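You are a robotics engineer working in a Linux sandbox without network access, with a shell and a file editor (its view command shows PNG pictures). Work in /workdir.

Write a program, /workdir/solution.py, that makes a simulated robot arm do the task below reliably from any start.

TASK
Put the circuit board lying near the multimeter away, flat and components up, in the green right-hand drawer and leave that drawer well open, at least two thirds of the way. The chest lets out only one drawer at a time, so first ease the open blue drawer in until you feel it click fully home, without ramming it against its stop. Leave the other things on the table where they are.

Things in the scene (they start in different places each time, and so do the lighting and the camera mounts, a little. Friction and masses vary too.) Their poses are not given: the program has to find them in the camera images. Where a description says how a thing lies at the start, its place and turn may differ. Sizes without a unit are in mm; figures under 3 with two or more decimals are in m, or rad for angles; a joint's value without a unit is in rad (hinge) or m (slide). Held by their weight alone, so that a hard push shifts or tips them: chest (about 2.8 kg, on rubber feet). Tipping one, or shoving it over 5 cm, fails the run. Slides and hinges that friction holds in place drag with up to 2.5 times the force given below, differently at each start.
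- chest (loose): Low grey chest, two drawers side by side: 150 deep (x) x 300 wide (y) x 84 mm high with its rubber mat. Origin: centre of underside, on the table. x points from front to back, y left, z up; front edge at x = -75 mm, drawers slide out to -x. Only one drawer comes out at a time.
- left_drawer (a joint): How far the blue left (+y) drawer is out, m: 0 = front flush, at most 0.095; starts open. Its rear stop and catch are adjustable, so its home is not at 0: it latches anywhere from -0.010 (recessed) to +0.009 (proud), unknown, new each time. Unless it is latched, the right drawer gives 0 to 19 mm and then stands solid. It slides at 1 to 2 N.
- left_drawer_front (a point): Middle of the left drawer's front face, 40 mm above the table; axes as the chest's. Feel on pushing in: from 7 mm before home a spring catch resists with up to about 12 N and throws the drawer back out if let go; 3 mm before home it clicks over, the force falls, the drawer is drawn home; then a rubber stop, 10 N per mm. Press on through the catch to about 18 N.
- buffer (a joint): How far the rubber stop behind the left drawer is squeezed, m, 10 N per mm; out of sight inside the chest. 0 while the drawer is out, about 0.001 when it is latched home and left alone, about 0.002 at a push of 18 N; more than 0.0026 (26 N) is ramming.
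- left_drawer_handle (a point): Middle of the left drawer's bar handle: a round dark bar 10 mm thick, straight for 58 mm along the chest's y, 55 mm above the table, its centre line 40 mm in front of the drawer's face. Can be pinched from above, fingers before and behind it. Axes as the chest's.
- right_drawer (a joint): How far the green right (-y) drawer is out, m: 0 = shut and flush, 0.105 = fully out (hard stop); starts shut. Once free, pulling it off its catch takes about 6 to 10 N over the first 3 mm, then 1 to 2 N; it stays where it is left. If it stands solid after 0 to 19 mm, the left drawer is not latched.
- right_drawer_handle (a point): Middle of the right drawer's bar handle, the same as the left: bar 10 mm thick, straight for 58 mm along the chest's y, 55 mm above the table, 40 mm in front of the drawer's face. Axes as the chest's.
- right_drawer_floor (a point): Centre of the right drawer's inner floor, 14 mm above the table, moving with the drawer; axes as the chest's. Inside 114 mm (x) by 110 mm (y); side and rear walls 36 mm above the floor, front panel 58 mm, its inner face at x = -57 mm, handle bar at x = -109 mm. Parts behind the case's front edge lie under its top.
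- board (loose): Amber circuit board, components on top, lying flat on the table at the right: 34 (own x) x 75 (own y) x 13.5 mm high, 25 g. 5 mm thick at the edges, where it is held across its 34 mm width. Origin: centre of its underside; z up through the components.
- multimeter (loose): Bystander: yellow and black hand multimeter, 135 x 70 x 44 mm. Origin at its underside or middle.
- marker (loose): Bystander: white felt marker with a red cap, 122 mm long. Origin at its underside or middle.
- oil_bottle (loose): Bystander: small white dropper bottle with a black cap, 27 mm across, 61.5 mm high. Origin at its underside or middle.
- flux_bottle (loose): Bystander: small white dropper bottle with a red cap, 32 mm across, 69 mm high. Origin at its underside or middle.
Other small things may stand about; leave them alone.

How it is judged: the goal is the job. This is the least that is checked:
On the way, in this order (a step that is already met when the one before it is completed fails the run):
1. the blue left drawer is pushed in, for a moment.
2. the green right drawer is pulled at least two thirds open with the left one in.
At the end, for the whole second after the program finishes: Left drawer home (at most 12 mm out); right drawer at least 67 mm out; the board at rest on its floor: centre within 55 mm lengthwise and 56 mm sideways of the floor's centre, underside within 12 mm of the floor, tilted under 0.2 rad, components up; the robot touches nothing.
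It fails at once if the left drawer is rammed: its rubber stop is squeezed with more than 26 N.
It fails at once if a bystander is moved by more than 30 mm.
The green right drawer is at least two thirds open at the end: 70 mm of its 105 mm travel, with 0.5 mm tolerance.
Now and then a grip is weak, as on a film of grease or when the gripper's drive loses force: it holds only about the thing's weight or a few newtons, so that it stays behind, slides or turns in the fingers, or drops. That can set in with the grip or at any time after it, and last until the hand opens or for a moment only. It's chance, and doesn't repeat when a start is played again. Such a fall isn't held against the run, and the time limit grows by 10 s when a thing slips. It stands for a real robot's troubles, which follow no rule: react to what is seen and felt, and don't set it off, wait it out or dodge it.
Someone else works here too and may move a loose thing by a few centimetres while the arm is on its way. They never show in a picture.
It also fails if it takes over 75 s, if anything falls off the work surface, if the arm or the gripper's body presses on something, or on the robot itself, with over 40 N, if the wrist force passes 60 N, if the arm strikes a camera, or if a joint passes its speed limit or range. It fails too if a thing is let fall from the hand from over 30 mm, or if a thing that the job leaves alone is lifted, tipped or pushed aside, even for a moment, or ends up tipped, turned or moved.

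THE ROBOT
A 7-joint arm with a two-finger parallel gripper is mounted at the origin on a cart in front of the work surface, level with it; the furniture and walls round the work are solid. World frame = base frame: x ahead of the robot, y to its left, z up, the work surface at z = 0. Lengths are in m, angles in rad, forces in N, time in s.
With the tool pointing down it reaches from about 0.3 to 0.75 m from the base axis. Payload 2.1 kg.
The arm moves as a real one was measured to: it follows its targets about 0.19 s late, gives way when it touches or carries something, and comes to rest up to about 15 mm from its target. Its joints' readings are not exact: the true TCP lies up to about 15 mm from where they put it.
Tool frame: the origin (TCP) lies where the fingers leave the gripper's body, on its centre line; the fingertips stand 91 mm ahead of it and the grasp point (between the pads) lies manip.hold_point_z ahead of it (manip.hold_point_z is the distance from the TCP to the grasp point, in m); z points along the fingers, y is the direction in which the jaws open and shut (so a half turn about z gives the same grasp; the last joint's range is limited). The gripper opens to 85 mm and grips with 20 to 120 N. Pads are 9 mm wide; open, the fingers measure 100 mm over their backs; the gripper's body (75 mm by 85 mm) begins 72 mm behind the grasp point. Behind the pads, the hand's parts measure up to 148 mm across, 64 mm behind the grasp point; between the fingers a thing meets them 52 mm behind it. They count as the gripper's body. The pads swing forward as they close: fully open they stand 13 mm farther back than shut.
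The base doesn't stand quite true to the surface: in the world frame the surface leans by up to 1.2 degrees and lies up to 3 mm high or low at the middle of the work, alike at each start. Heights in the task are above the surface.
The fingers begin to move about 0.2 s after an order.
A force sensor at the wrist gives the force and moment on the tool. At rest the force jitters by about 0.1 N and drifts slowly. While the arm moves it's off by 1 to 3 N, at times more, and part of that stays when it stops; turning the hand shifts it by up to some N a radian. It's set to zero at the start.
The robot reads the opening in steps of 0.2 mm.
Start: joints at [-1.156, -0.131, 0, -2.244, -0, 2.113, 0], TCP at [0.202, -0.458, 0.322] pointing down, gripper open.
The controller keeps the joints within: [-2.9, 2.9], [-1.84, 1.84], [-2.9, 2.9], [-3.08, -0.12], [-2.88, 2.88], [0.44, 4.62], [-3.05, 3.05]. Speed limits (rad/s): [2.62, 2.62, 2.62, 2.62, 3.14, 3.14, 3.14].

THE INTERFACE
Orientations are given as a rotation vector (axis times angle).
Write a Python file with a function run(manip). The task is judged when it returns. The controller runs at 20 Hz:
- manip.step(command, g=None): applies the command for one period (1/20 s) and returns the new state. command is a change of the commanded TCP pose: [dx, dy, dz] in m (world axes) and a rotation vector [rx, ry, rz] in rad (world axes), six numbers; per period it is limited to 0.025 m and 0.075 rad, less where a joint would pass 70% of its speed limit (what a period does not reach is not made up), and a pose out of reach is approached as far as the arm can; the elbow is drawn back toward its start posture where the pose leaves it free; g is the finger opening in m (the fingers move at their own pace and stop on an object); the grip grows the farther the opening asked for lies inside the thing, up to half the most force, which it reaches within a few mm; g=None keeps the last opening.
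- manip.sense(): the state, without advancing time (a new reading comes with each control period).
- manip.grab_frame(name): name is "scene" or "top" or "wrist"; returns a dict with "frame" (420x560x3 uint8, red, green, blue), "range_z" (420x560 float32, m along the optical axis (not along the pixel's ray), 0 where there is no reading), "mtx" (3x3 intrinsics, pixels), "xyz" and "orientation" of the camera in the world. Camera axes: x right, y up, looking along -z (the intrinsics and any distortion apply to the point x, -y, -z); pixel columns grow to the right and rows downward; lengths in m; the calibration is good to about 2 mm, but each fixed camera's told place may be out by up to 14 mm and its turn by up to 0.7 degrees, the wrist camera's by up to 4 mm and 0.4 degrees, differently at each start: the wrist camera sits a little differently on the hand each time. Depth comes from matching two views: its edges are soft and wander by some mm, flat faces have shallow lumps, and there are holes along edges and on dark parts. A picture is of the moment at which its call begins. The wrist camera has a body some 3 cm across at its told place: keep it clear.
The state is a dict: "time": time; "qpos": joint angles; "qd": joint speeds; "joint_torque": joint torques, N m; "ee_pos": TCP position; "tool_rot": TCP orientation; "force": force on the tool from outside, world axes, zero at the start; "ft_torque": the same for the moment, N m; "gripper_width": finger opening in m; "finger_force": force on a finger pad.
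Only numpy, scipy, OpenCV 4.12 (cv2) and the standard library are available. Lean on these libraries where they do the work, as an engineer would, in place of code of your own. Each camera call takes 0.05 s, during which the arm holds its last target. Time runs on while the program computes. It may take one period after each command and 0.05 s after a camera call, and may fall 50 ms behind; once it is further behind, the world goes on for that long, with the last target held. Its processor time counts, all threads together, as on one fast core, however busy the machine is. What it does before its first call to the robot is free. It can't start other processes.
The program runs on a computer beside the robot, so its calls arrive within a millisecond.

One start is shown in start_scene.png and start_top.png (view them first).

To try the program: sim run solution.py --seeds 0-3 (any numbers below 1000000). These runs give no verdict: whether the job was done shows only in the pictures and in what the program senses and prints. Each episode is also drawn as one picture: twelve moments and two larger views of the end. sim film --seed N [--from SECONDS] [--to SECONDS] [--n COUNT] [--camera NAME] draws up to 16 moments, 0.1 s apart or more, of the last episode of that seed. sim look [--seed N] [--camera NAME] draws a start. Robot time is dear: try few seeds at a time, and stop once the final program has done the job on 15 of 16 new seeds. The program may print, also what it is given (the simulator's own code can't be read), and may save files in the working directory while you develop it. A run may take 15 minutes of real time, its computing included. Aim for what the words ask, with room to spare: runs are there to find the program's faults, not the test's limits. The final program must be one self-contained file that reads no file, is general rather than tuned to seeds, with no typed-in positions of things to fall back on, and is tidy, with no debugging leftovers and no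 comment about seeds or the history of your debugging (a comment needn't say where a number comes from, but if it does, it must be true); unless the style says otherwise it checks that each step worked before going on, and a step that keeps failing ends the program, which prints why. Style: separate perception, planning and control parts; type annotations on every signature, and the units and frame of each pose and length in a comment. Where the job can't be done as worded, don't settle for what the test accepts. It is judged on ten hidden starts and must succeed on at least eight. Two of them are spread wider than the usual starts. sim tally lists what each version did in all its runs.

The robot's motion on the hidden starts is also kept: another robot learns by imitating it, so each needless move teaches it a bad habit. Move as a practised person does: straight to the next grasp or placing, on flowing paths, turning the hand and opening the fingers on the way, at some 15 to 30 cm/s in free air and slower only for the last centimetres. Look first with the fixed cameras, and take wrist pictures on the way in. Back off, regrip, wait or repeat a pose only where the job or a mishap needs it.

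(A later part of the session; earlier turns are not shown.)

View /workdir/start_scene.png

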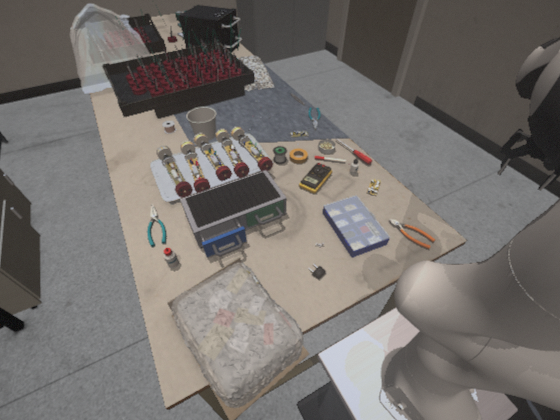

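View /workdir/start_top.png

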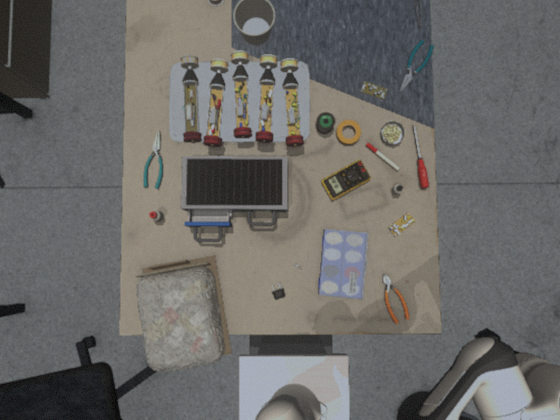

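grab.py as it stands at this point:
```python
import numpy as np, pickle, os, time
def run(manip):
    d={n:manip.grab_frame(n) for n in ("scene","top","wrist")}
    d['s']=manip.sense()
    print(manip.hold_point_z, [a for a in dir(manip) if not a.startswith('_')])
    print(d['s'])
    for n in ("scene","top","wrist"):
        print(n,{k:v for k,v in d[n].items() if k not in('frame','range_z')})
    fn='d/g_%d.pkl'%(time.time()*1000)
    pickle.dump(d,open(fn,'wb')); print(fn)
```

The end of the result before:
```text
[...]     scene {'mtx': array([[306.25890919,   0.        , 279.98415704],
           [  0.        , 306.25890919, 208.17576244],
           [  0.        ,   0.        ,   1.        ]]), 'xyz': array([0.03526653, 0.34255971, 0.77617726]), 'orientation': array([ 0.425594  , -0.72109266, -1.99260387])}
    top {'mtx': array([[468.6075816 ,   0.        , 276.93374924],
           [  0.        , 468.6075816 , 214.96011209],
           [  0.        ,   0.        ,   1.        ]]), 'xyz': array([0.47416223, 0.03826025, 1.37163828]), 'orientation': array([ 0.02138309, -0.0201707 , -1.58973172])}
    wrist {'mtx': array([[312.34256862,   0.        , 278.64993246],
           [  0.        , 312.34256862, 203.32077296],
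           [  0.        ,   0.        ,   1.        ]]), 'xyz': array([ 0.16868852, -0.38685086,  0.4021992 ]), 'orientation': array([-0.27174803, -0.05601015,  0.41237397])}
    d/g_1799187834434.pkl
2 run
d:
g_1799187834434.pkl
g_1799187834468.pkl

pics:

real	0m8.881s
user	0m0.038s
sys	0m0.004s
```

```bash
cd /workdir; sed -i '/print(manip/d;/print(d/d;/for n in ("scene","top","wrist"):/d;/print(n,/d' grab.py; sed -i "s/fn=.*/fn='d\/g_%d.pkl'%(abs(d['top']['xyz'][0])*1e8)/" grab.py; rm d/*; sim run grab.py --seeds 0-23 > g.log; python3 - <<'E'
import re,os
t=open('g.log').read()
for s,f in re.findall(r'seed (\d+):.*?(d/g_\d+.pkl)',t,re.S): os.rename(f,f'd/s{s}.pkl')
E
cat > u.py <<'E'
import numpy as np, pickle, cv2
from scipy.spatial.transform import Rotation as R
def cloud(f):
    K=f['mtx'];z=f['range_z'];v,u=np.indices(z.shape)
    p=np.stack([(u-K[0,2])/K[0,0]*z,-(v-K[1,2])/K[1,1]*z,-z],-1)
    P=p@R.from_rotvec(f['orientation']).as_matrix().T+f['xyz'];P[z==0]=np.nan
    return P
def hm(P,lo=-.02,hi=.1):
    h=cv2.applyColorMap(np.uint8(np.clip((np.nan_to_num(P[...,2])-lo)/(hi-lo),0,1)*255),cv2.COLORMAP_TURBO);h[np.isnan(P[...,2])]=0;return h
def tile(ims,n):
    ims=list(ims)
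    while len(ims)%n: ims.append(np.zeros_like(ims[0]))
    return np.vstack([np.hstack(ims[i:i+n]) for i in range(0,len(ims),n)])
E
python3 - <<'E'
from u import *
ims=[]
for s in range(24):
    d=pickle.load(open(f'd/s{s}.pkl','rb'));ims.append(cv2.resize(d['top']['frame'][60:350,110:450,::-1],None,fx=1.1,fy=1.1))
cv2.imwrite('a.png',tile(ims,5))
d=pickle.load(open(f'd/s0.pkl','rb'))
o=[]
for n in('top','scene'):
    f=d[n];o+=[cv2.resize(x[100:300,140:440],None,fx=3,fy=3,interpolation=0) for x in (f['frame'][...,::-1],hm(cloud(f)))]
cv2.imwrite('b.png',tile(o,2))
E
```

View /workdir/a.png

View /workdir/b.png

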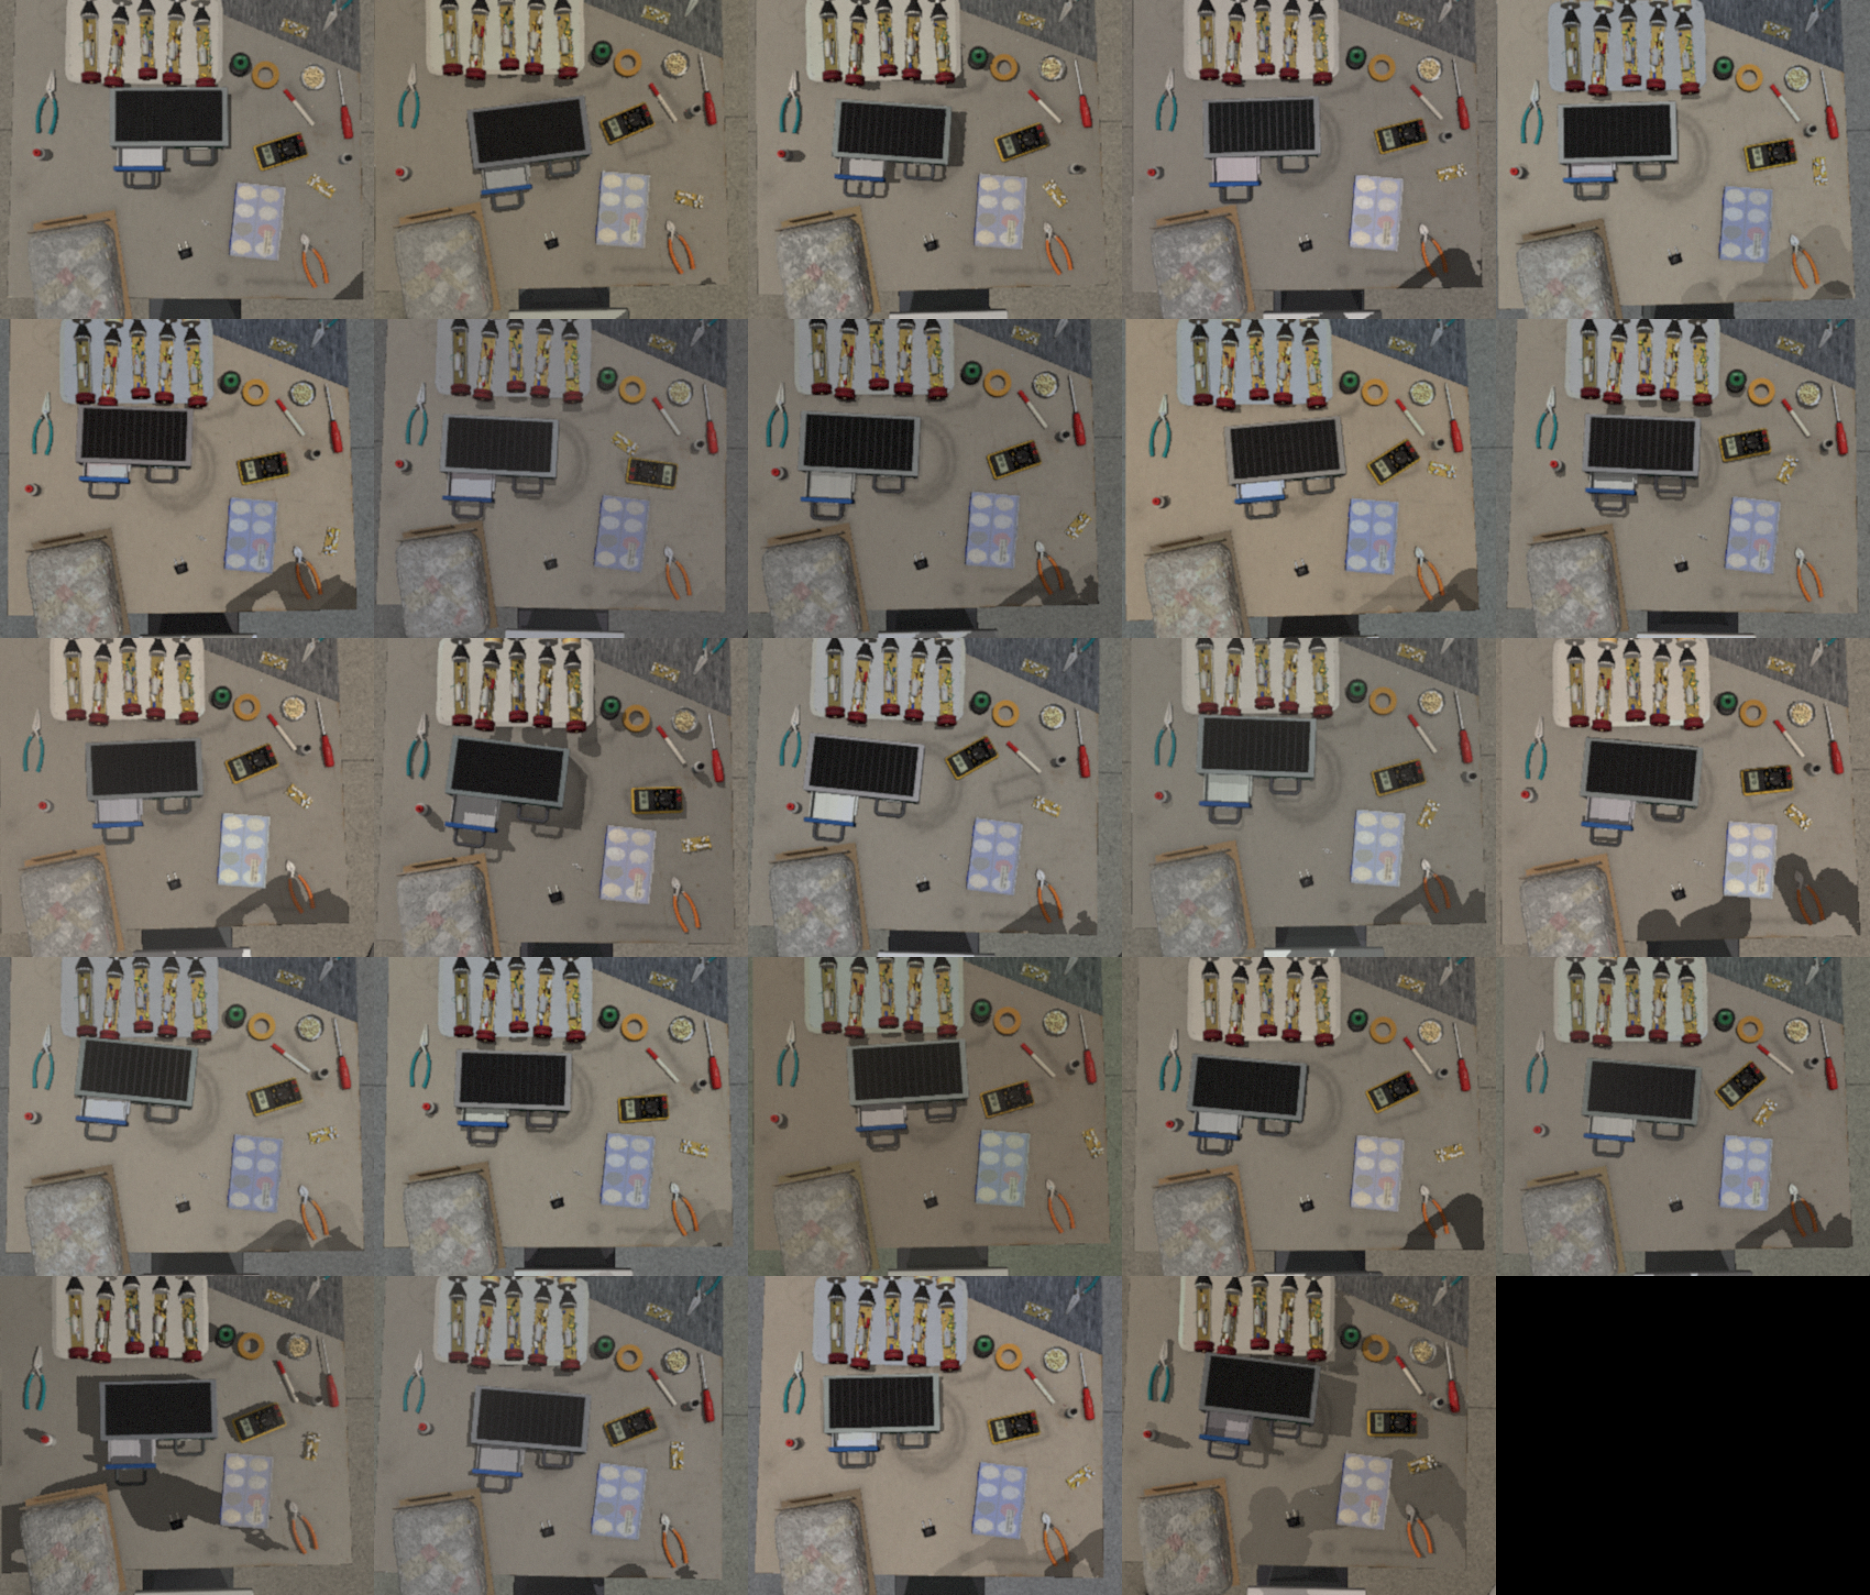

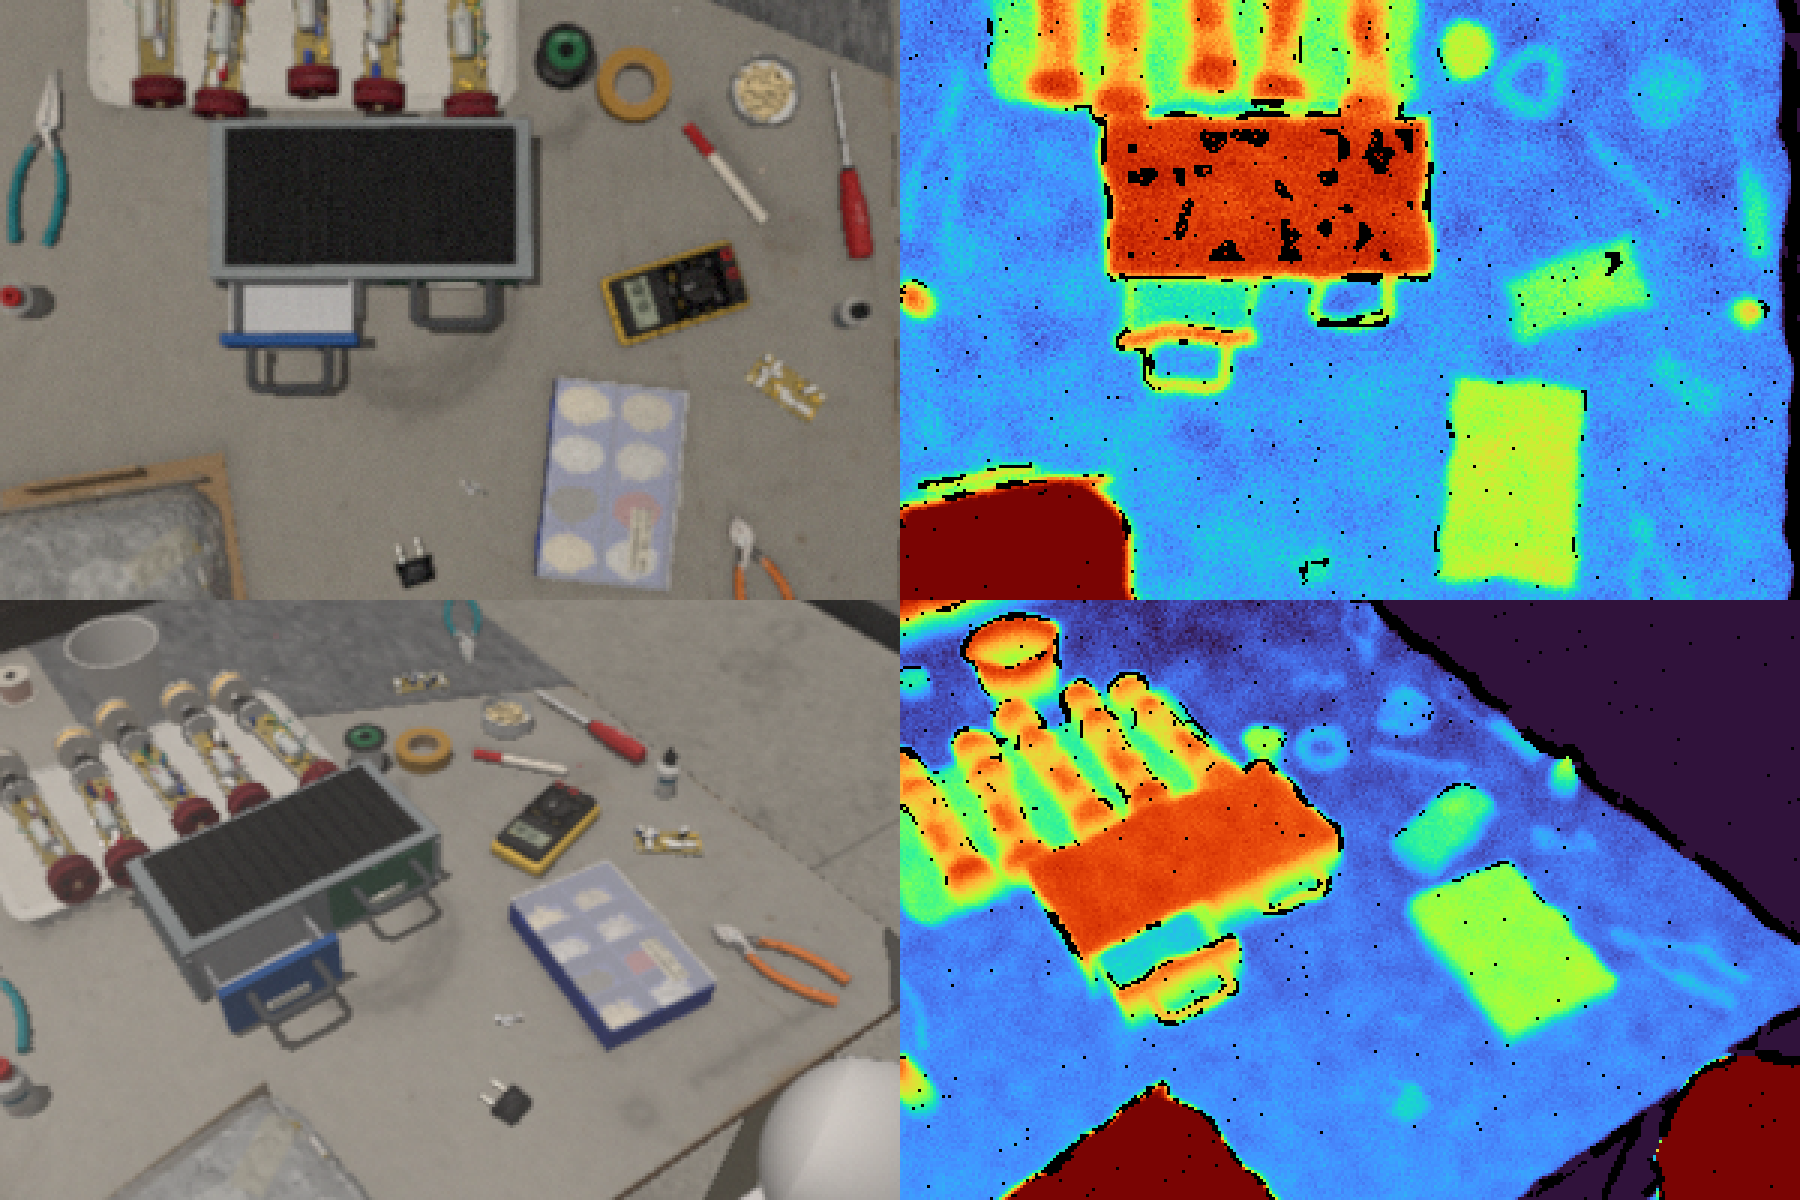

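```bash
cd /workdir; python3 - <<'E'
from u import *
np.set_printoptions(precision=4,suppress=True)
d=pickle.load(open(f'd/s0.pkl','rb'))
s=d['s'];Rt=R.from_rotvec(s['tool_rot']).as_matrix();f=d['wrist']
print(Rt);print(Rt.T@(f['xyz']-s['ee_pos']));print(Rt.T@R.from_rotvec(f['orientation']).as_matrix())
P=cloud(d['top'])
for n,(u,v) in dict(chest=(260,165),lh=(238,229),rh=(292,208),board=(402,228),box=(345,260),bag=(190,290),bagc=(205,268),mm=(365,197),plug=(278,288)).items(): print(n,P[v,u])
print(np.nanmax(P[260:350,130:230,2]))
cv2.imwrite('b.png',tile([f['frame'][...,::-1],hm(cloud(f),-.02,.4),d['top']['frame'][...,::-1],hm(P,-.02,.25)],2))
E
```

View /workdir/b.png

```text
[[ 0.403  -0.9152 -0.001 ]
 [-0.9152 -0.403   0.0023]
 [-0.0025  0.     -1.    ]]
[-0.0779  0.0015 -0.0813]
[[-0.0001 -0.9616 -0.2744]
 [-1.      0.0004 -0.0011]
 [ 0.0012  0.2744 -0.9616]]
chest [0.6898 0.0938 0.0816]
lh [0.5118 0.158  0.0469]
rh [nan nan nan]
board [ 0.5141 -0.3198  0.0073]
box [ 0.4226 -0.1469  0.0405]
bag [0.3486 0.2782 0.1303]
bagc [0.406  0.2403 0.1195]
mm [ 0.6034 -0.2075  0.0334]
plug [0.3418 0.0445 0.0209]
0.15270873704266918
```

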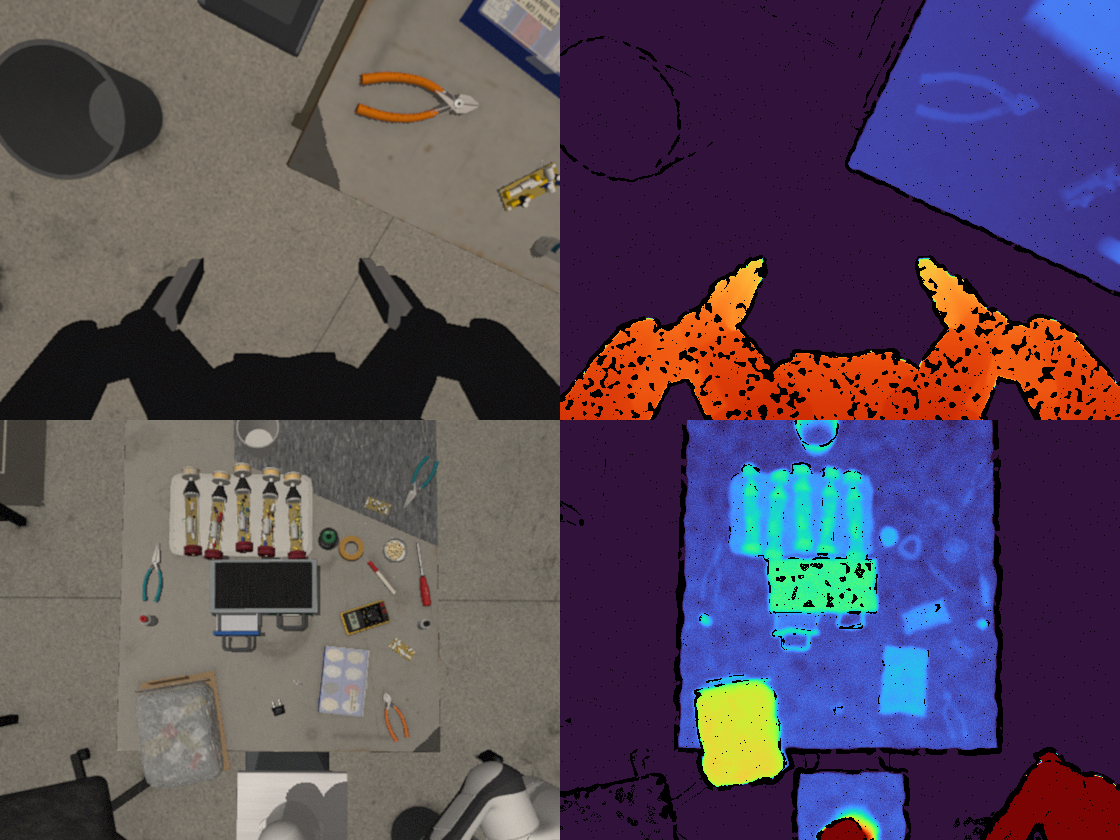

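```bash
cd /workdir; cat > ex1.py <<'E'
import numpy as np, pickle
from scipy.spatial.transform import Rotation as R
def down(y): return R.from_euler('z',y)*R.from_euler('x',np.pi)
def run(m):
    s=m.sense();c=dict(p=s['ee_pos'].copy(),r=R.from_rotvec(s['tool_rot']));log=[];pics={}
    def st(p,r,g=None,tag=''):
        s=m.step(np.r_[p-c['p'],(r*c['r'].inv()).as_rotvec()],g);c['p']=p.copy();c['r']=r
        log.append(dict(s,cp=p.copy(),cr=r.as_rotvec(),tag=tag));return s
    def mv(p,y,T,g=None,hold=0,tag=''):
        p0=c['p'];r0=c['r'];dr=(down(y)*r0.inv()).as_rotvec();n=int(T*20)
        for i in range(1,n+1+hold):
            u=min(i/n,1);u=u**3*(10-15*u+6*u*u);st(p0+(np.array(p)-p0)*u,R.from_rotvec(dr*u)*r0,g,tag)
    def pic(n): pics[n]=(m.sense(),m.grab_frame('wrist'))
    pic('start')
    mv([.45,.1,.26],-np.pi/2,3,.046,15,'a');pic('y90')
    mv([.47,.155,.22],0,2.2,.034,15,'b');pic('y0')
    mv([.47,.155,.135],0,1.2,0,15,'c');pic('low')
    f0=m.sense()['force']
    for i in range(400):
        s=m.sense();f=(s['force']-f0)[0]
        if f<-17: break
        v=.03 if s['ee_pos'][0]<.535 and f>-6 else .008
        st(c['p']+[v*.05,0,0],c['r'],None,'push')
    mv(c['p'],0,.5,tag='hold');pic('pushed')
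    mv(c['p']-[.05,0,0],0,1.5,hold=8,tag='back');pic('back')
    pickle.dump((log,pics),open('d/ex1.pkl','wb'))
E
sim run ex1.py --seeds 0; python3 - <<'E'
from u import *
np.set_printoptions(precision=1,suppress=True,linewidth=200)
log,pics=pickle.load(open('d/ex1.pkl','rb'))
for i,s in enumerate(log):
    if i%5==0 or (s['tag'] in('push','hold') and s['ee_pos'][0]>.54 and i%2==0): print(s['tag'],'%.2f'%s['time'],s['ee_pos']*1e3,(s['cp']-s['ee_pos'])*1e3,(R.from_rotvec(s['cr'])*R.from_rotvec(s['tool_rot']).inv()).as_rotvec()*57.3,s['force'],'%.1f %.1f'%(s['gripper_width']*1e3,s['finger_force']))
cv2.imwrite('b.png',tile([f['frame'][...,::-1] for s,f in pics.values()]+[hm(cloud(f)) for s,f in list(pics.values())[1:4]],3))
E
```

View /workdir/b.png

```text
seed 0: ran (22.25 s)
  peaks (forces smoothed over 0.04 s; joint_speed as a share of its limit): {'wrist_N': 18.62, 'joint_speed': 0.38}
seed 0 drawn, picture: /workdir/pics/film_27_0.png
1 run
a 0.10 [ 201.4 -457.4  320.7] [ 0.  0. -0.] [ 0.  0. -0.] [-0.  -0.2  0. ] 85.5 0.0
a 0.35 [ 201.4 -457.3  320.7] [ 2.1  4.7 -0.5] [-0.  -0.  -0.2] [0.1 0.3 0. ] 72.0 0.0
a 0.60 [ 203.8 -453.4  317.4] [ 9.  21.6  0.5] [-0.4 -0.2 -1.2] [-0.9 -0.7 -0.1] 46.0 0.0
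a 0.85 [ 217.4 -431.1  311.9] [14.3 41.6  1.5] [-1.  -0.8 -2.1] [-0.1 -1.7  0.1] 46.0 0.0
a 1.10 [ 242.6 -383.9  307.8] [17.3 57.6 -1.4] [-1.3 -1.2 -3.1] [ 0.  -0.7 -0.3] 46.0 0.0
a 1.35 [ 276.7 -314.   301.7] [18.3 66.5 -3.8] [-1.5 -1.3 -3.8] [-0.4  0.6 -1.7] 46.0 0.0
a 1.60 [ 314.2 -228.3  293.8] [19.3 67.  -5.3] [-1.4 -1.4 -4.2] [0.7 1.  0.5] 46.0 0.0
a 1.85 [ 349.5 -138.3  285.4] [21.5 61.4 -6.1] [-0.7 -1.4 -4.2] [ 1.9 -0.3 -0.7] 46.0 0.0
a 2.10 [377.6 -56.5 277.3] [26.2 52.9 -6. ] [ 0.6 -1.  -3.7] [1.  0.  0.8] 46.0 0.0
a 2.35 [400.7  10.4 270.4] [27.8 41.3 -5.1] [ 1.4 -0.4 -2.9] [ 1.6  0.  -0.7] 46.0 0.0
a 2.60 [421.9  60.  265.5] [21.5 25.2 -3.9] [ 0.6 -0.1 -1.7] [ 1.4 -0.9 -0.3] 46.0 0.0
a 2.85 [435.9  87.2 261.2] [13.4 11.4 -1. ] [ 0.3 -0.4 -0.9] [ 2.1 -1.1  0.2] 46.0 0.0
a 3.10 [441.9  97.7 258.7] [8.1 2.3 1.3] [ 0.  -0.7 -0.5] [ 2.3 -0.  -0.1] 46.0 0.0
a 3.35 [443.2  97.4 258.4] [6.8 2.6 1.6] [-0.1 -0.8 -0.3] [ 1.8 -1.   0.1] 46.0 0.0
a 3.60 [443.2  97.4 258.6] [6.8 2.6 1.4] [-0.2 -0.8 -0.3] [ 1.5 -0.7 -0.3] 46.0 0.0
b 3.90 [443.2  97.7 258.8] [6.8 2.3 1.2] [-0.2 -0.8 -0.3] [ 1.7 -1.  -0.4] 46.0 0.0
b 4.15 [443.3  97.9 258.7] [7.1 3.3 0.5] [-0.2 -0.8  1.3] [ 1.5 -0.7 -0.1] 34.4 0.0
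b 4.40 [443.4 100.5 257.5] [ 8.6  5.2 -1.6] [ 0.1 -0.7  6.8] [ 0.9 -0.4 -0. ] 34.0 0.0
b 4.65 [444.7 106.6 254. ] [10.4  7.5 -4.2] [ 0.2 -0.6 11.9] [ 1.4 -0.4 -0.4] 34.0 0.0
b 4.90 [447.6 115.4 247.7] [11.5  9.7 -6. ] [ 0.2 -0.5 15.2] [ 0.2 -0.6  0.3] 34.0 0.0
b 5.15 [451.4 126.7 239.6] [11.9 10.  -6.3] [ 0.1 -0.5 15.9] [-3.7 -0.6 -1.3] 34.0 0.0
b 5.40 [455.5 137.8 231.5] [11.4  8.6 -5.2] [ 0.  -0.5 13.7] [-4.   0.3 -1.3] 34.0 0.0
b 5.65 [459.1 146.6 224.8] [10.1  6.  -3. ] [-0.1 -0.6  9.3] [-4.9 -1.   0.5] 34.0 0.0
b 5.90 [461.5 151.7 220.7] [ 8.4  3.1 -0.6] [-0.2 -0.6  4.5] [-4.7 -2.5  0.5] 34.0 0.0
b 6.15 [462.6 153.2 219.4] [7.4 1.8 0.6] [-0.2 -0.7  1.8] [-4.9 -1.8 -0.1] 34.0 0.0
b 6.40 [462.9 153.3 219.5] [7.1 1.7 0.5] [-0.2 -0.6  1.4] [-5.  -2.  -0.2] 34.0 0.0
b 6.65 [462.9 153.3 219.6] [7.1 1.7 0.4] [-0.2 -0.6  1.3] [-5.  -1.9 -0.2] 34.0 0.0
c 6.95 [462.9 153.4 219.6] [ 7.1  1.6 -0. ] [-0.2 -0.6  1.3] [-5.  -1.8  0.1] 34.0 0.0
c 7.20 [463.4 153.5 218.4] [  6.6   1.5 -11.3] [-0.2 -0.6  1.3] [-5.2 -1.7  0.3] 13.1 0.0
c 7.45 [466.3 154.2 204.9] [  3.7   0.8 -27.4] [-0.3 -0.5  1.1] [-5.1 -1.2  0.6] 0.0 0.0
c 7.70 [467.  153.8 173.2] [  3.    1.2 -25.3] [-0.3 -0.6  0.7] [-5.2 -1.5 -0.7] 0.0 0.0
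c 7.95 [466.9 153.5 144.5] [ 3.1  1.5 -9. ] [-0.4 -0.9  0.5] [-5.3 -1.7 -0.1] 0.0 0.0
c 8.20 [466.9 153.6 134.4] [3.1 1.4 0.6] [-0.4 -1.   0.4] [-5.1 -1.9 -0.2] 0.0 0.0
c 8.45 [467.2 153.8 134.4] [2.8 1.2 0.6] [-0.3 -0.9  0.4] [-5.1 -1.9  0.4] 0.0 0.0
c 8.70 [467.3 153.7 134.3] [2.7 1.3 0.7] [-0.2 -0.8  0.3] [-5.  -2.   0.1] 0.0 0.0
push 9.00 [467.4 153.5 134.3] [7.1 1.5 0.7] [-0.2 -0.8  0.3] [-5.2 -2.   0.1] 0.0 0.0
push 9.25 [469.9 152.5 135.6] [12.1  2.5 -0.6] [-0.2 -0.6  0.5] [-5.3 -2.   0.2] 0.0 0.0
push 9.50 [477.1 152.5 136.9] [12.4  2.5 -1.9] [-0.3 -0.1  0.8] [-5.4 -2.  -0.1] 0.0 0.0
push 9.75 [485.  152.9 136.3] [12.   2.1 -1.3] [-0.4  0.2  1. ] [-5.2 -2.4 -0.1] 0.0 0.0
push 10.00 [493.1 153.3 135.8] [11.4  1.7 -0.8] [-0.4  0.5  1.1] [-5.2 -1.6 -0.3] 0.0 0.2
push 10.25 [496.3 153.4 135.7] [15.7  1.6 -0.7] [-0.3  0.1  1.1] [-8.7 -1.9  1.4] -0.0 1.6
push 10.50 [502.5 153.5 135.7] [17.   1.5 -0.7] [-0.2  0.   1. ] [-8.  -1.9  1.8] -0.0 1.7
push 10.75 [510.  153.5 135.7] [17.   1.5 -0.7] [-0.2  0.   1. ] [-8.4 -2.2  1.8] -0.0 1.7
push 11.00 [517.5 153.5 135.8] [17.   1.5 -0.8] [-0.2  0.   1. ] [-7.8 -1.9  0.9] -0.0 1.7
push 11.25 [525.  153.6 135.8] [17.   1.4 -0.8] [-0.1  0.   1. ] [-8.2 -1.8  1.4] -0.0 1.7
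push 11.50 [532.4 153.6 135.8] [17.1  1.4 -0.8] [-0.1  0.   0.9] [-8.3 -1.8  0.4] -0.0 1.7
push 11.75 [539.8 153.7 135.8] [13.9  1.3 -0.8] [-0.1  0.   0.9] [-7.7 -2.5  1.7] -0.0 1.6
push 11.85 [542.  153.7 135.8] [12.5  1.3 -0.8] [-0.1  0.1  0.9] [-8.  -2.2  1.8] -0.0 1.6
push 11.95 [543.5 153.7 135.8] [11.8  1.3 -0.8] [-0.1  0.1  0.9] [-7.2 -2.1  1.3] -0.0 1.6
push 12.00 [544.1 153.7 135.8] [11.6  1.3 -0.8] [-0.1  0.1  0.9] [-7.6 -2.1  1.4] -0.0 1.5
push 12.05 [544.6 153.7 135.8] [11.5  1.3 -0.8] [-0.1  0.1  0.9] [-7.9 -1.9  1.2] -0.0 1.5
push 12.15 [545.5 153.7 135.8] [11.4  1.3 -0.8] [-0.1  0.1  0.9] [-7.5 -2.   1.5] -0.0 1.5
push 12.25 [546.3 153.7 135.8] [11.4  1.3 -0.8] [-0.1  0.1  0.9] [-7.7 -1.6  1.5] -0.0 1.5
push 12.35 [547.1 153.7 135.8] [11.4  1.3 -0.8] [-0.   0.1  0.9] [-7.7 -1.6  1.5] -0.0 1.5
push 12.45 [547.9 153.7 135.8] [11.4  1.3 -0.8] [-0.   0.1  0.9] [-8.3 -1.8  1.8] -0.0 1.5
push 12.50 [548.3 153.7 135.8] [11.4  1.3 -0.8] [-0.   0.1  0.9] [-7.7 -1.6  1.7] -0.0 1.5
push 12.55 [548.7 153.7 135.8] [11.4  1.3 -0.8] [-0.   0.1  0.9] [-7.8 -1.6  1.8] -0.0 1.5
push 12.65 [549.5 153.7 135.8] [11.4  1.3 -0.8] [-0.   0.1  0.9] [-7.7 -1.6  1.7] -0.0 1.5
push 12.75 [550.3 153.7 135.8] [11.4  1.3 -0.8] [-0.   0.1  0.9] [-8.2 -1.8  1.8] -0.0 1.5
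push 12.85 [551.1 153.7 135.8] [11.4  1.3 -0.8] [-0.   0.1  0.9] [-8.  -1.7  1.7] -0.0 1.5
push 12.95 [551.9 153.7 135.8] [11.4  1.3 -0.8] [-0.   0.1  0.9] [-8.4 -1.9  1.8] -0.0 1.8
push 13.00 [552.  153.7 135.8] [11.7  1.3 -0.8] [-0.   0.1  0.9] [-8.4 -1.9  2.1] -0.0 1.9
push 13.05 [552.1 153.7 135.8] [12.   1.3 -0.8] [0.  0.  0.8] [-8.6 -2.   2.2] -0.0 2.0
push 13.15 [552.2 153.7 135.8] [12.7  1.3 -0.8] [ 0.  -0.1  0.8] [-8.6 -1.9  2. ] -0.0 2.1
push 13.25 [552.4 153.8 135.8] [13.3  1.2 -0.8] [ 0.1 -0.1  0.8] [-9.2 -1.8  2.4] -0.0 2.3
push 13.35 [552.6 153.8 135.8] [13.9  1.2 -0.8] [ 0.1 -0.2  0.8] [-9.5 -1.9  2.5] -0.0 2.4
push 13.45 [552.8 153.8 135.8] [14.5  1.2 -0.8] [ 0.1 -0.3  0.8] [-10.2  -1.7   2.7] -0.0 2.6
push 13.50 [552.8 153.8 135.8] [14.9  1.2 -0.8] [ 0.1 -0.3  0.8] [-10.1  -1.8   2.5] -0.0 2.7
push 13.55 [552.9 153.8 135.8] [15.2  1.2 -0.8] [ 0.1 -0.4  0.8] [-10.3  -1.7   2.6] -0.0 2.8
push 13.65 [553.1 153.8 135.8] [15.8  1.2 -0.8] [ 0.2 -0.5  0.8] [-10.7  -1.7   2.7] -0.0 2.9
push 13.75 [553.3 153.8 135.8] [16.4  1.2 -0.8] [ 0.2 -0.6  0.8] [-11.1  -1.8   2.9] -0.0 3.1
push 13.85 [553.5 153.9 135.9] [17.   1.1 -0.9] [ 0.2 -0.6  0.8] [-11.2  -1.8   3. ] -0.0 3.3
push 13.95 [553.6 153.9 135.9] [17.7  1.1 -0.9] [ 0.2 -0.7  0.8] [-11.9  -1.7   3.2] -0.0 3.4
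push 14.00 [553.7 153.9 135.9] [18.   1.1 -0.9] [ 0.3 -0.8  0.8] [-11.7  -1.6   3.3] -0.0 3.5
push 14.05 [553.8 153.9 135.9] [18.3  1.1 -0.9] [ 0.3 -0.8  0.8] [-12.2  -1.6   3.2] -0.0 3.6
push 14.15 [554.  153.9 135.9] [18.9  1.1 -0.9] [ 0.3 -0.9  0.7] [-12.4  -1.4   3.5] -0.0 3.8
push 14.25 [554.1 153.9 135.9] [19.6  1.1 -0.9] [ 0.3 -1.   0.7] [-12.6  -1.7   3.7] -0.0 3.9
push 14.35 [554.3 153.9 135.9] [20.2  1.1 -0.9] [ 0.3 -1.   0.7] [-12.9  -1.9   3.8] -0.0 4.1
push 14.45 [554.5 153.9 135.9] [20.8  1.1 -0.9] [ 0.4 -1.1  0.7] [-13.3  -1.9   3.8] -0.0 4.2
push 14.50 [554.5 153.9 135.8] [21.2  1.1 -0.8] [ 0.4 -1.2  0.7] [-13.3  -1.6   3.7] -0.0 4.3
push 14.55 [554.6 153.9 135.8] [21.5  1.1 -0.8] [ 0.4 -1.2  0.7] [-13.7  -1.8   4.1] -0.0 4.4
push 14.65 [554.8 153.9 135.8] [22.1  1.1 -0.8] [ 0.4 -1.3  0.7] [-13.9  -2.    3.9] -0.0 4.5
push 14.75 [555.  154.  135.8] [22.7  1.  -0.8] [ 0.4 -1.4  0.7] [-14.3  -2.    4.1] -0.0 4.7
push 14.85 [555.2 154.  135.8] [23.3  1.  -0.8] [ 0.5 -1.5  0.7] [-14.5  -2.1   4.2] -0.0 4.9
push 14.95 [555.4 154.  135.8] [23.9  1.  -0.8] [ 0.5 -1.5  0.7] [-14.8  -1.9   4.1] -0.0 5.0
push 15.00 [555.5 154.  135.9] [24.2  1.  -0.9] [ 0.5 -1.6  0.7] [-15.   -2.    4.2] -0.0 5.1
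push 15.05 [555.6 154.  135.9] [24.5  1.  -0.9] [ 0.5 -1.6  0.7] [-15.   -2.    4.6] -0.0 5.2
push 15.15 [555.8 154.  135.9] [25.1  1.  -0.9] [ 0.5 -1.7  0.7] [-15.7  -1.8   4.5] -0.0 5.3
push 15.25 [556.1 154.  135.9] [25.6  1.  -0.9] [ 0.6 -1.8  0.6] [-15.6  -1.8   4.9] -0.0 5.4
push 15.35 [556.3 154.  135.9] [26.2  1.  -0.9] [ 0.6 -1.8  0.6] [-15.8  -2.2   4.8] -0.0 5.6
push 15.45 [556.6 154.1 135.9] [26.7  0.9 -0.9] [ 0.6 -1.9  0.6] [-15.9  -1.8   5. ] -0.0 5.7
push 15.50 [556.8 154.1 135.9] [26.9  0.9 -0.9] [ 0.6 -1.9  0.6] [-16.   -2.2   4.9] -0.0 5.7
push 15.55 [557.  154.1 135.9] [27.1  0.9 -0.9] [ 0.6 -2.   0.6] [-16.3  -2.4   4.6] -0.0 5.8
push 15.65 [557.5 154.1 135.9] [27.4  0.9 -0.9] [ 0.6 -2.   0.6] [-15.5  -2.4   4.5] -0.0 5.6
push 15.75 [559. 154. 136.] [26.7  1.  -1. ] [ 0.6 -1.9  0.6] [-10.9  -1.9   1.5] -0.0 2.9
push 15.85 [563.9 153.8 136.2] [22.6  1.2 -1.2] [ 0.6 -1.6  0.7] [-15.3  -0.4   4.3] -0.0 5.9
push 15.95 [564.  153.9 135.8] [23.3  1.1 -0.8] [ 0.6 -1.8  0.7] [-15.5  -2.    6. ] -0.0 5.6
push 16.00 [564.  153.9 135.9] [23.7  1.1 -0.9] [ 0.6 -1.8  0.7] [-15.2  -2.    5.1] -0.0 5.4
push 16.05 [564.  153.9 135.9] [24.1  1.1 -0.9] [ 0.6 -1.8  0.7] [-15.5  -2.    4.9] -0.0 5.3
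push 16.15 [564.1 153.9 135.9] [24.8  1.1 -0.9] [ 0.6 -1.8  0.7] [-15.3  -2.    4.5] -0.0 5.3
push 16.25 [564.1 153.9 135.9] [25.6  1.1 -0.9] [ 0.6 -1.8  0.7] [-15.5  -2.    4.7] -0.0 5.5
push 16.35 [564.2 153.9 135.9] [26.3  1.1 -0.9] [ 0.6 -1.9  0.6] [-15.9  -2.    4.9] -0.0 5.6
push 16.45 [564.4 153.9 136. ] [26.9  1.1 -1. ] [ 0.7 -2.   0.6] [-16.4  -2.    4.8] -0.0 5.8
push 16.50 [564.5 153.9 136. ] [27.2  1.1 -1. ] [ 0.7 -2.   0.6] [-16.4  -1.9   4.9] -0.0 5.9
push 16.55 [564.5 153.9 136. ] [27.6  1.1 -1. ] [ 0.7 -2.1  0.6] [-16.7  -1.8   5.1] -0.0 6.0
push 16.65 [564.7 153.9 136. ] [28.2  1.1 -1. ] [ 0.7 -2.1  0.6] [-16.9  -2.    5.2] -0.0 6.1
push 16.75 [564.9 154.  136. ] [28.8  1.  -1. ] [ 0.7 -2.2  0.6] [-17.4  -1.8   5.3] -0.0 6.3
push 16.85 [565. 154. 136.] [29.5  1.  -1. ] [ 0.8 -2.3  0.6] [-17.5  -1.9   5.6] -0.0 6.5
push 16.95 [565.2 154.  136. ] [30.1  1.  -1. ] [ 0.8 -2.4  0.6] [-17.7  -2.3   5.5] -0.0 6.6
push 17.00 [565.3 154.  136. ] [30.4  1.  -1. ] [ 0.8 -2.4  0.6] [-17.9  -2.3   5.7] -0.0 6.7
push 17.05 [565.4 154.  136. ] [30.7  1.  -1. ] [ 0.8 -2.5  0.6] [-18.   -2.4   5.7] -0.0 6.8
push 17.15 [565.6 154.  136.1] [31.3  1.  -1.1] [ 0.8 -2.6  0.6] [-18.6  -2.3   5.8] -0.0 6.9
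push 17.25 [565.8 154.1 136.1] [31.9  0.9 -1.1] [ 0.9 -2.7  0.6] [-19.1  -2.1   6. ] -0.0 7.1
push 17.35 [566.  154.1 136.1] [32.5  0.9 -1.1] [ 0.9 -2.7  0.6] [-18.9  -2.3   5.8] -0.0 7.3
push 17.45 [566.2 154.1 136.1] [33.1  0.9 -1.1] [ 0.9 -2.8  0.6] [-19.4  -2.4   6.2] -0.0 7.4
push 17.50 [566.3 154.1 136.1] [33.4  0.9 -1.1] [ 0.9 -2.9  0.6] [-19.6  -2.5   6.2] -0.0 7.5
push 17.55 [566.4 154.1 136.1] [33.7  0.9 -1.1] [ 0.9 -2.9  0.6] [-19.5  -2.3   6. ] -0.0 7.6
push 17.65 [566.5 154.1 136.1] [34.4  0.9 -1.1] [ 1.  -3.   0.6] [-20.   -2.5   6. ] -0.0 7.8
push 17.75 [566.7 154.1 136.1] [35.   0.9 -1.1] [ 1.  -3.1  0.5] [-20.4  -2.4   6.2] -0.0 7.9
push 17.85 [566.9 154.1 136.2] [35.6  0.9 -1.2] [ 1.  -3.2  0.5] [-20.7  -2.2   6.1] -0.0 8.1
push 17.95 [567.1 154.2 136.2] [36.2  0.8 -1.2] [ 1.  -3.3  0.5] [-21.   -2.2   6.7] -0.0 8.2
push 18.00 [567.2 154.2 136.2] [36.5  0.8 -1.2] [ 1.  -3.3  0.5] [-21.   -2.2   6.9] -0.0 8.3
push 18.05 [567.3 154.2 136.2] [36.8  0.8 -1.2] [ 1.1 -3.3  0.5] [-21.1  -2.5   6.9] -0.0 8.4
push 18.15 [567.5 154.2 136.2] [37.4  0.8 -1.2] [ 1.1 -3.4  0.5] [-21.4  -2.5   7. ] -0.0 8.6
push 18.25 [567.7 154.2 136.2] [38.   0.8 -1.2] [ 1.1 -3.5  0.5] [-22.   -2.7   7.1] -0.0 8.7
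push 18.35 [567.9 154.2 136.2] [38.6  0.8 -1.2] [ 1.1 -3.6  0.5] [-22.   -2.6   7.1] -0.0 8.9
push 18.45 [568.  154.3 136.2] [39.3  0.7 -1.2] [ 1.2 -3.7  0.5] [-22.5  -2.7   7.3] -0.0 9.0
hold 18.50 [568.3 154.3 136.2] [39.   0.7 -1.2] [ 1.2 -3.7  0.5] [-21.   -2.4   6.1] -0.0 8.0
hold 18.55 [569.1 154.5 136.3] [38.2  0.5 -1.3] [ 1.2 -3.7  0.5] [-20.3  -1.7   5.9] -0.0 7.8
hold 18.65 [570.3 154.9 136.1] [37.   0.1 -1.1] [ 1.1 -3.7  0.5] [-22.4  -2.    7.9] -0.0 9.2
hold 18.75 [570.3 154.9 136.2] [37.   0.1 -1.2] [ 1.1 -3.7  0.5] [-22.   -2.3   7.2] -0.0 8.8
hold 18.85 [570.3 154.9 136.2] [37.   0.1 -1.2] [ 1.1 -3.7  0.5] [-22.   -2.4   7.3] -0.0 8.8
hold 18.95 [570.3 154.9 136.2] [37.   0.1 -1.2] [ 1.1 -3.7  0.5] [-22.   -2.3   7.1] -0.0 8.8
back 19.05 [570.3 154.9 136.2] [37.   0.1 -1.2] [ 1.1 -3.7  0.5] [-21.8  -2.4   7.3] -0.0 8.8
back 19.30 [570.3 154.9 136.2] [34.1  0.1 -1.2] [ 1.1 -3.7  0.5] [-22.2  -2.3   7.3] -0.0 8.8
back 19.55 [570.2 154.9 136.1] [24.   0.1 -1.1] [ 1.1 -3.7  0.5] [-21.3  -2.2   7.4] -0.0 8.5
back 19.80 [569.4 154.9 135.8] [ 9.8  0.1 -0.8] [ 1.1 -3.7  0.5] [-16.1  -1.9   8. ] -0.0 5.9
back 20.05 [566.5 154.7 135.5] [-1.   0.3 -0.5] [ 0.8 -2.5  0.4] [-10.6  -2.6   5.3] -0.0 2.8
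back 20.30 [563.6 154.6 134. ] [-5.4  0.4  1. ] [ 0.4 -1.2  0.3] [-5.3 -1.9  0.6] 0.0 0.1
back 20.55 [560.7 154.5 129.6] [-3.4  0.5  5.4] [ 0.3 -0.9  0.3] [-5.1 -2.1 -0.3] 0.0 0.0
back 20.80 [560.5 154.5 129.3] [-3.2  0.5  5.7] [ 0.3 -0.8  0.3] [-4.8 -2.1  0.1] 0.0 0.0
```

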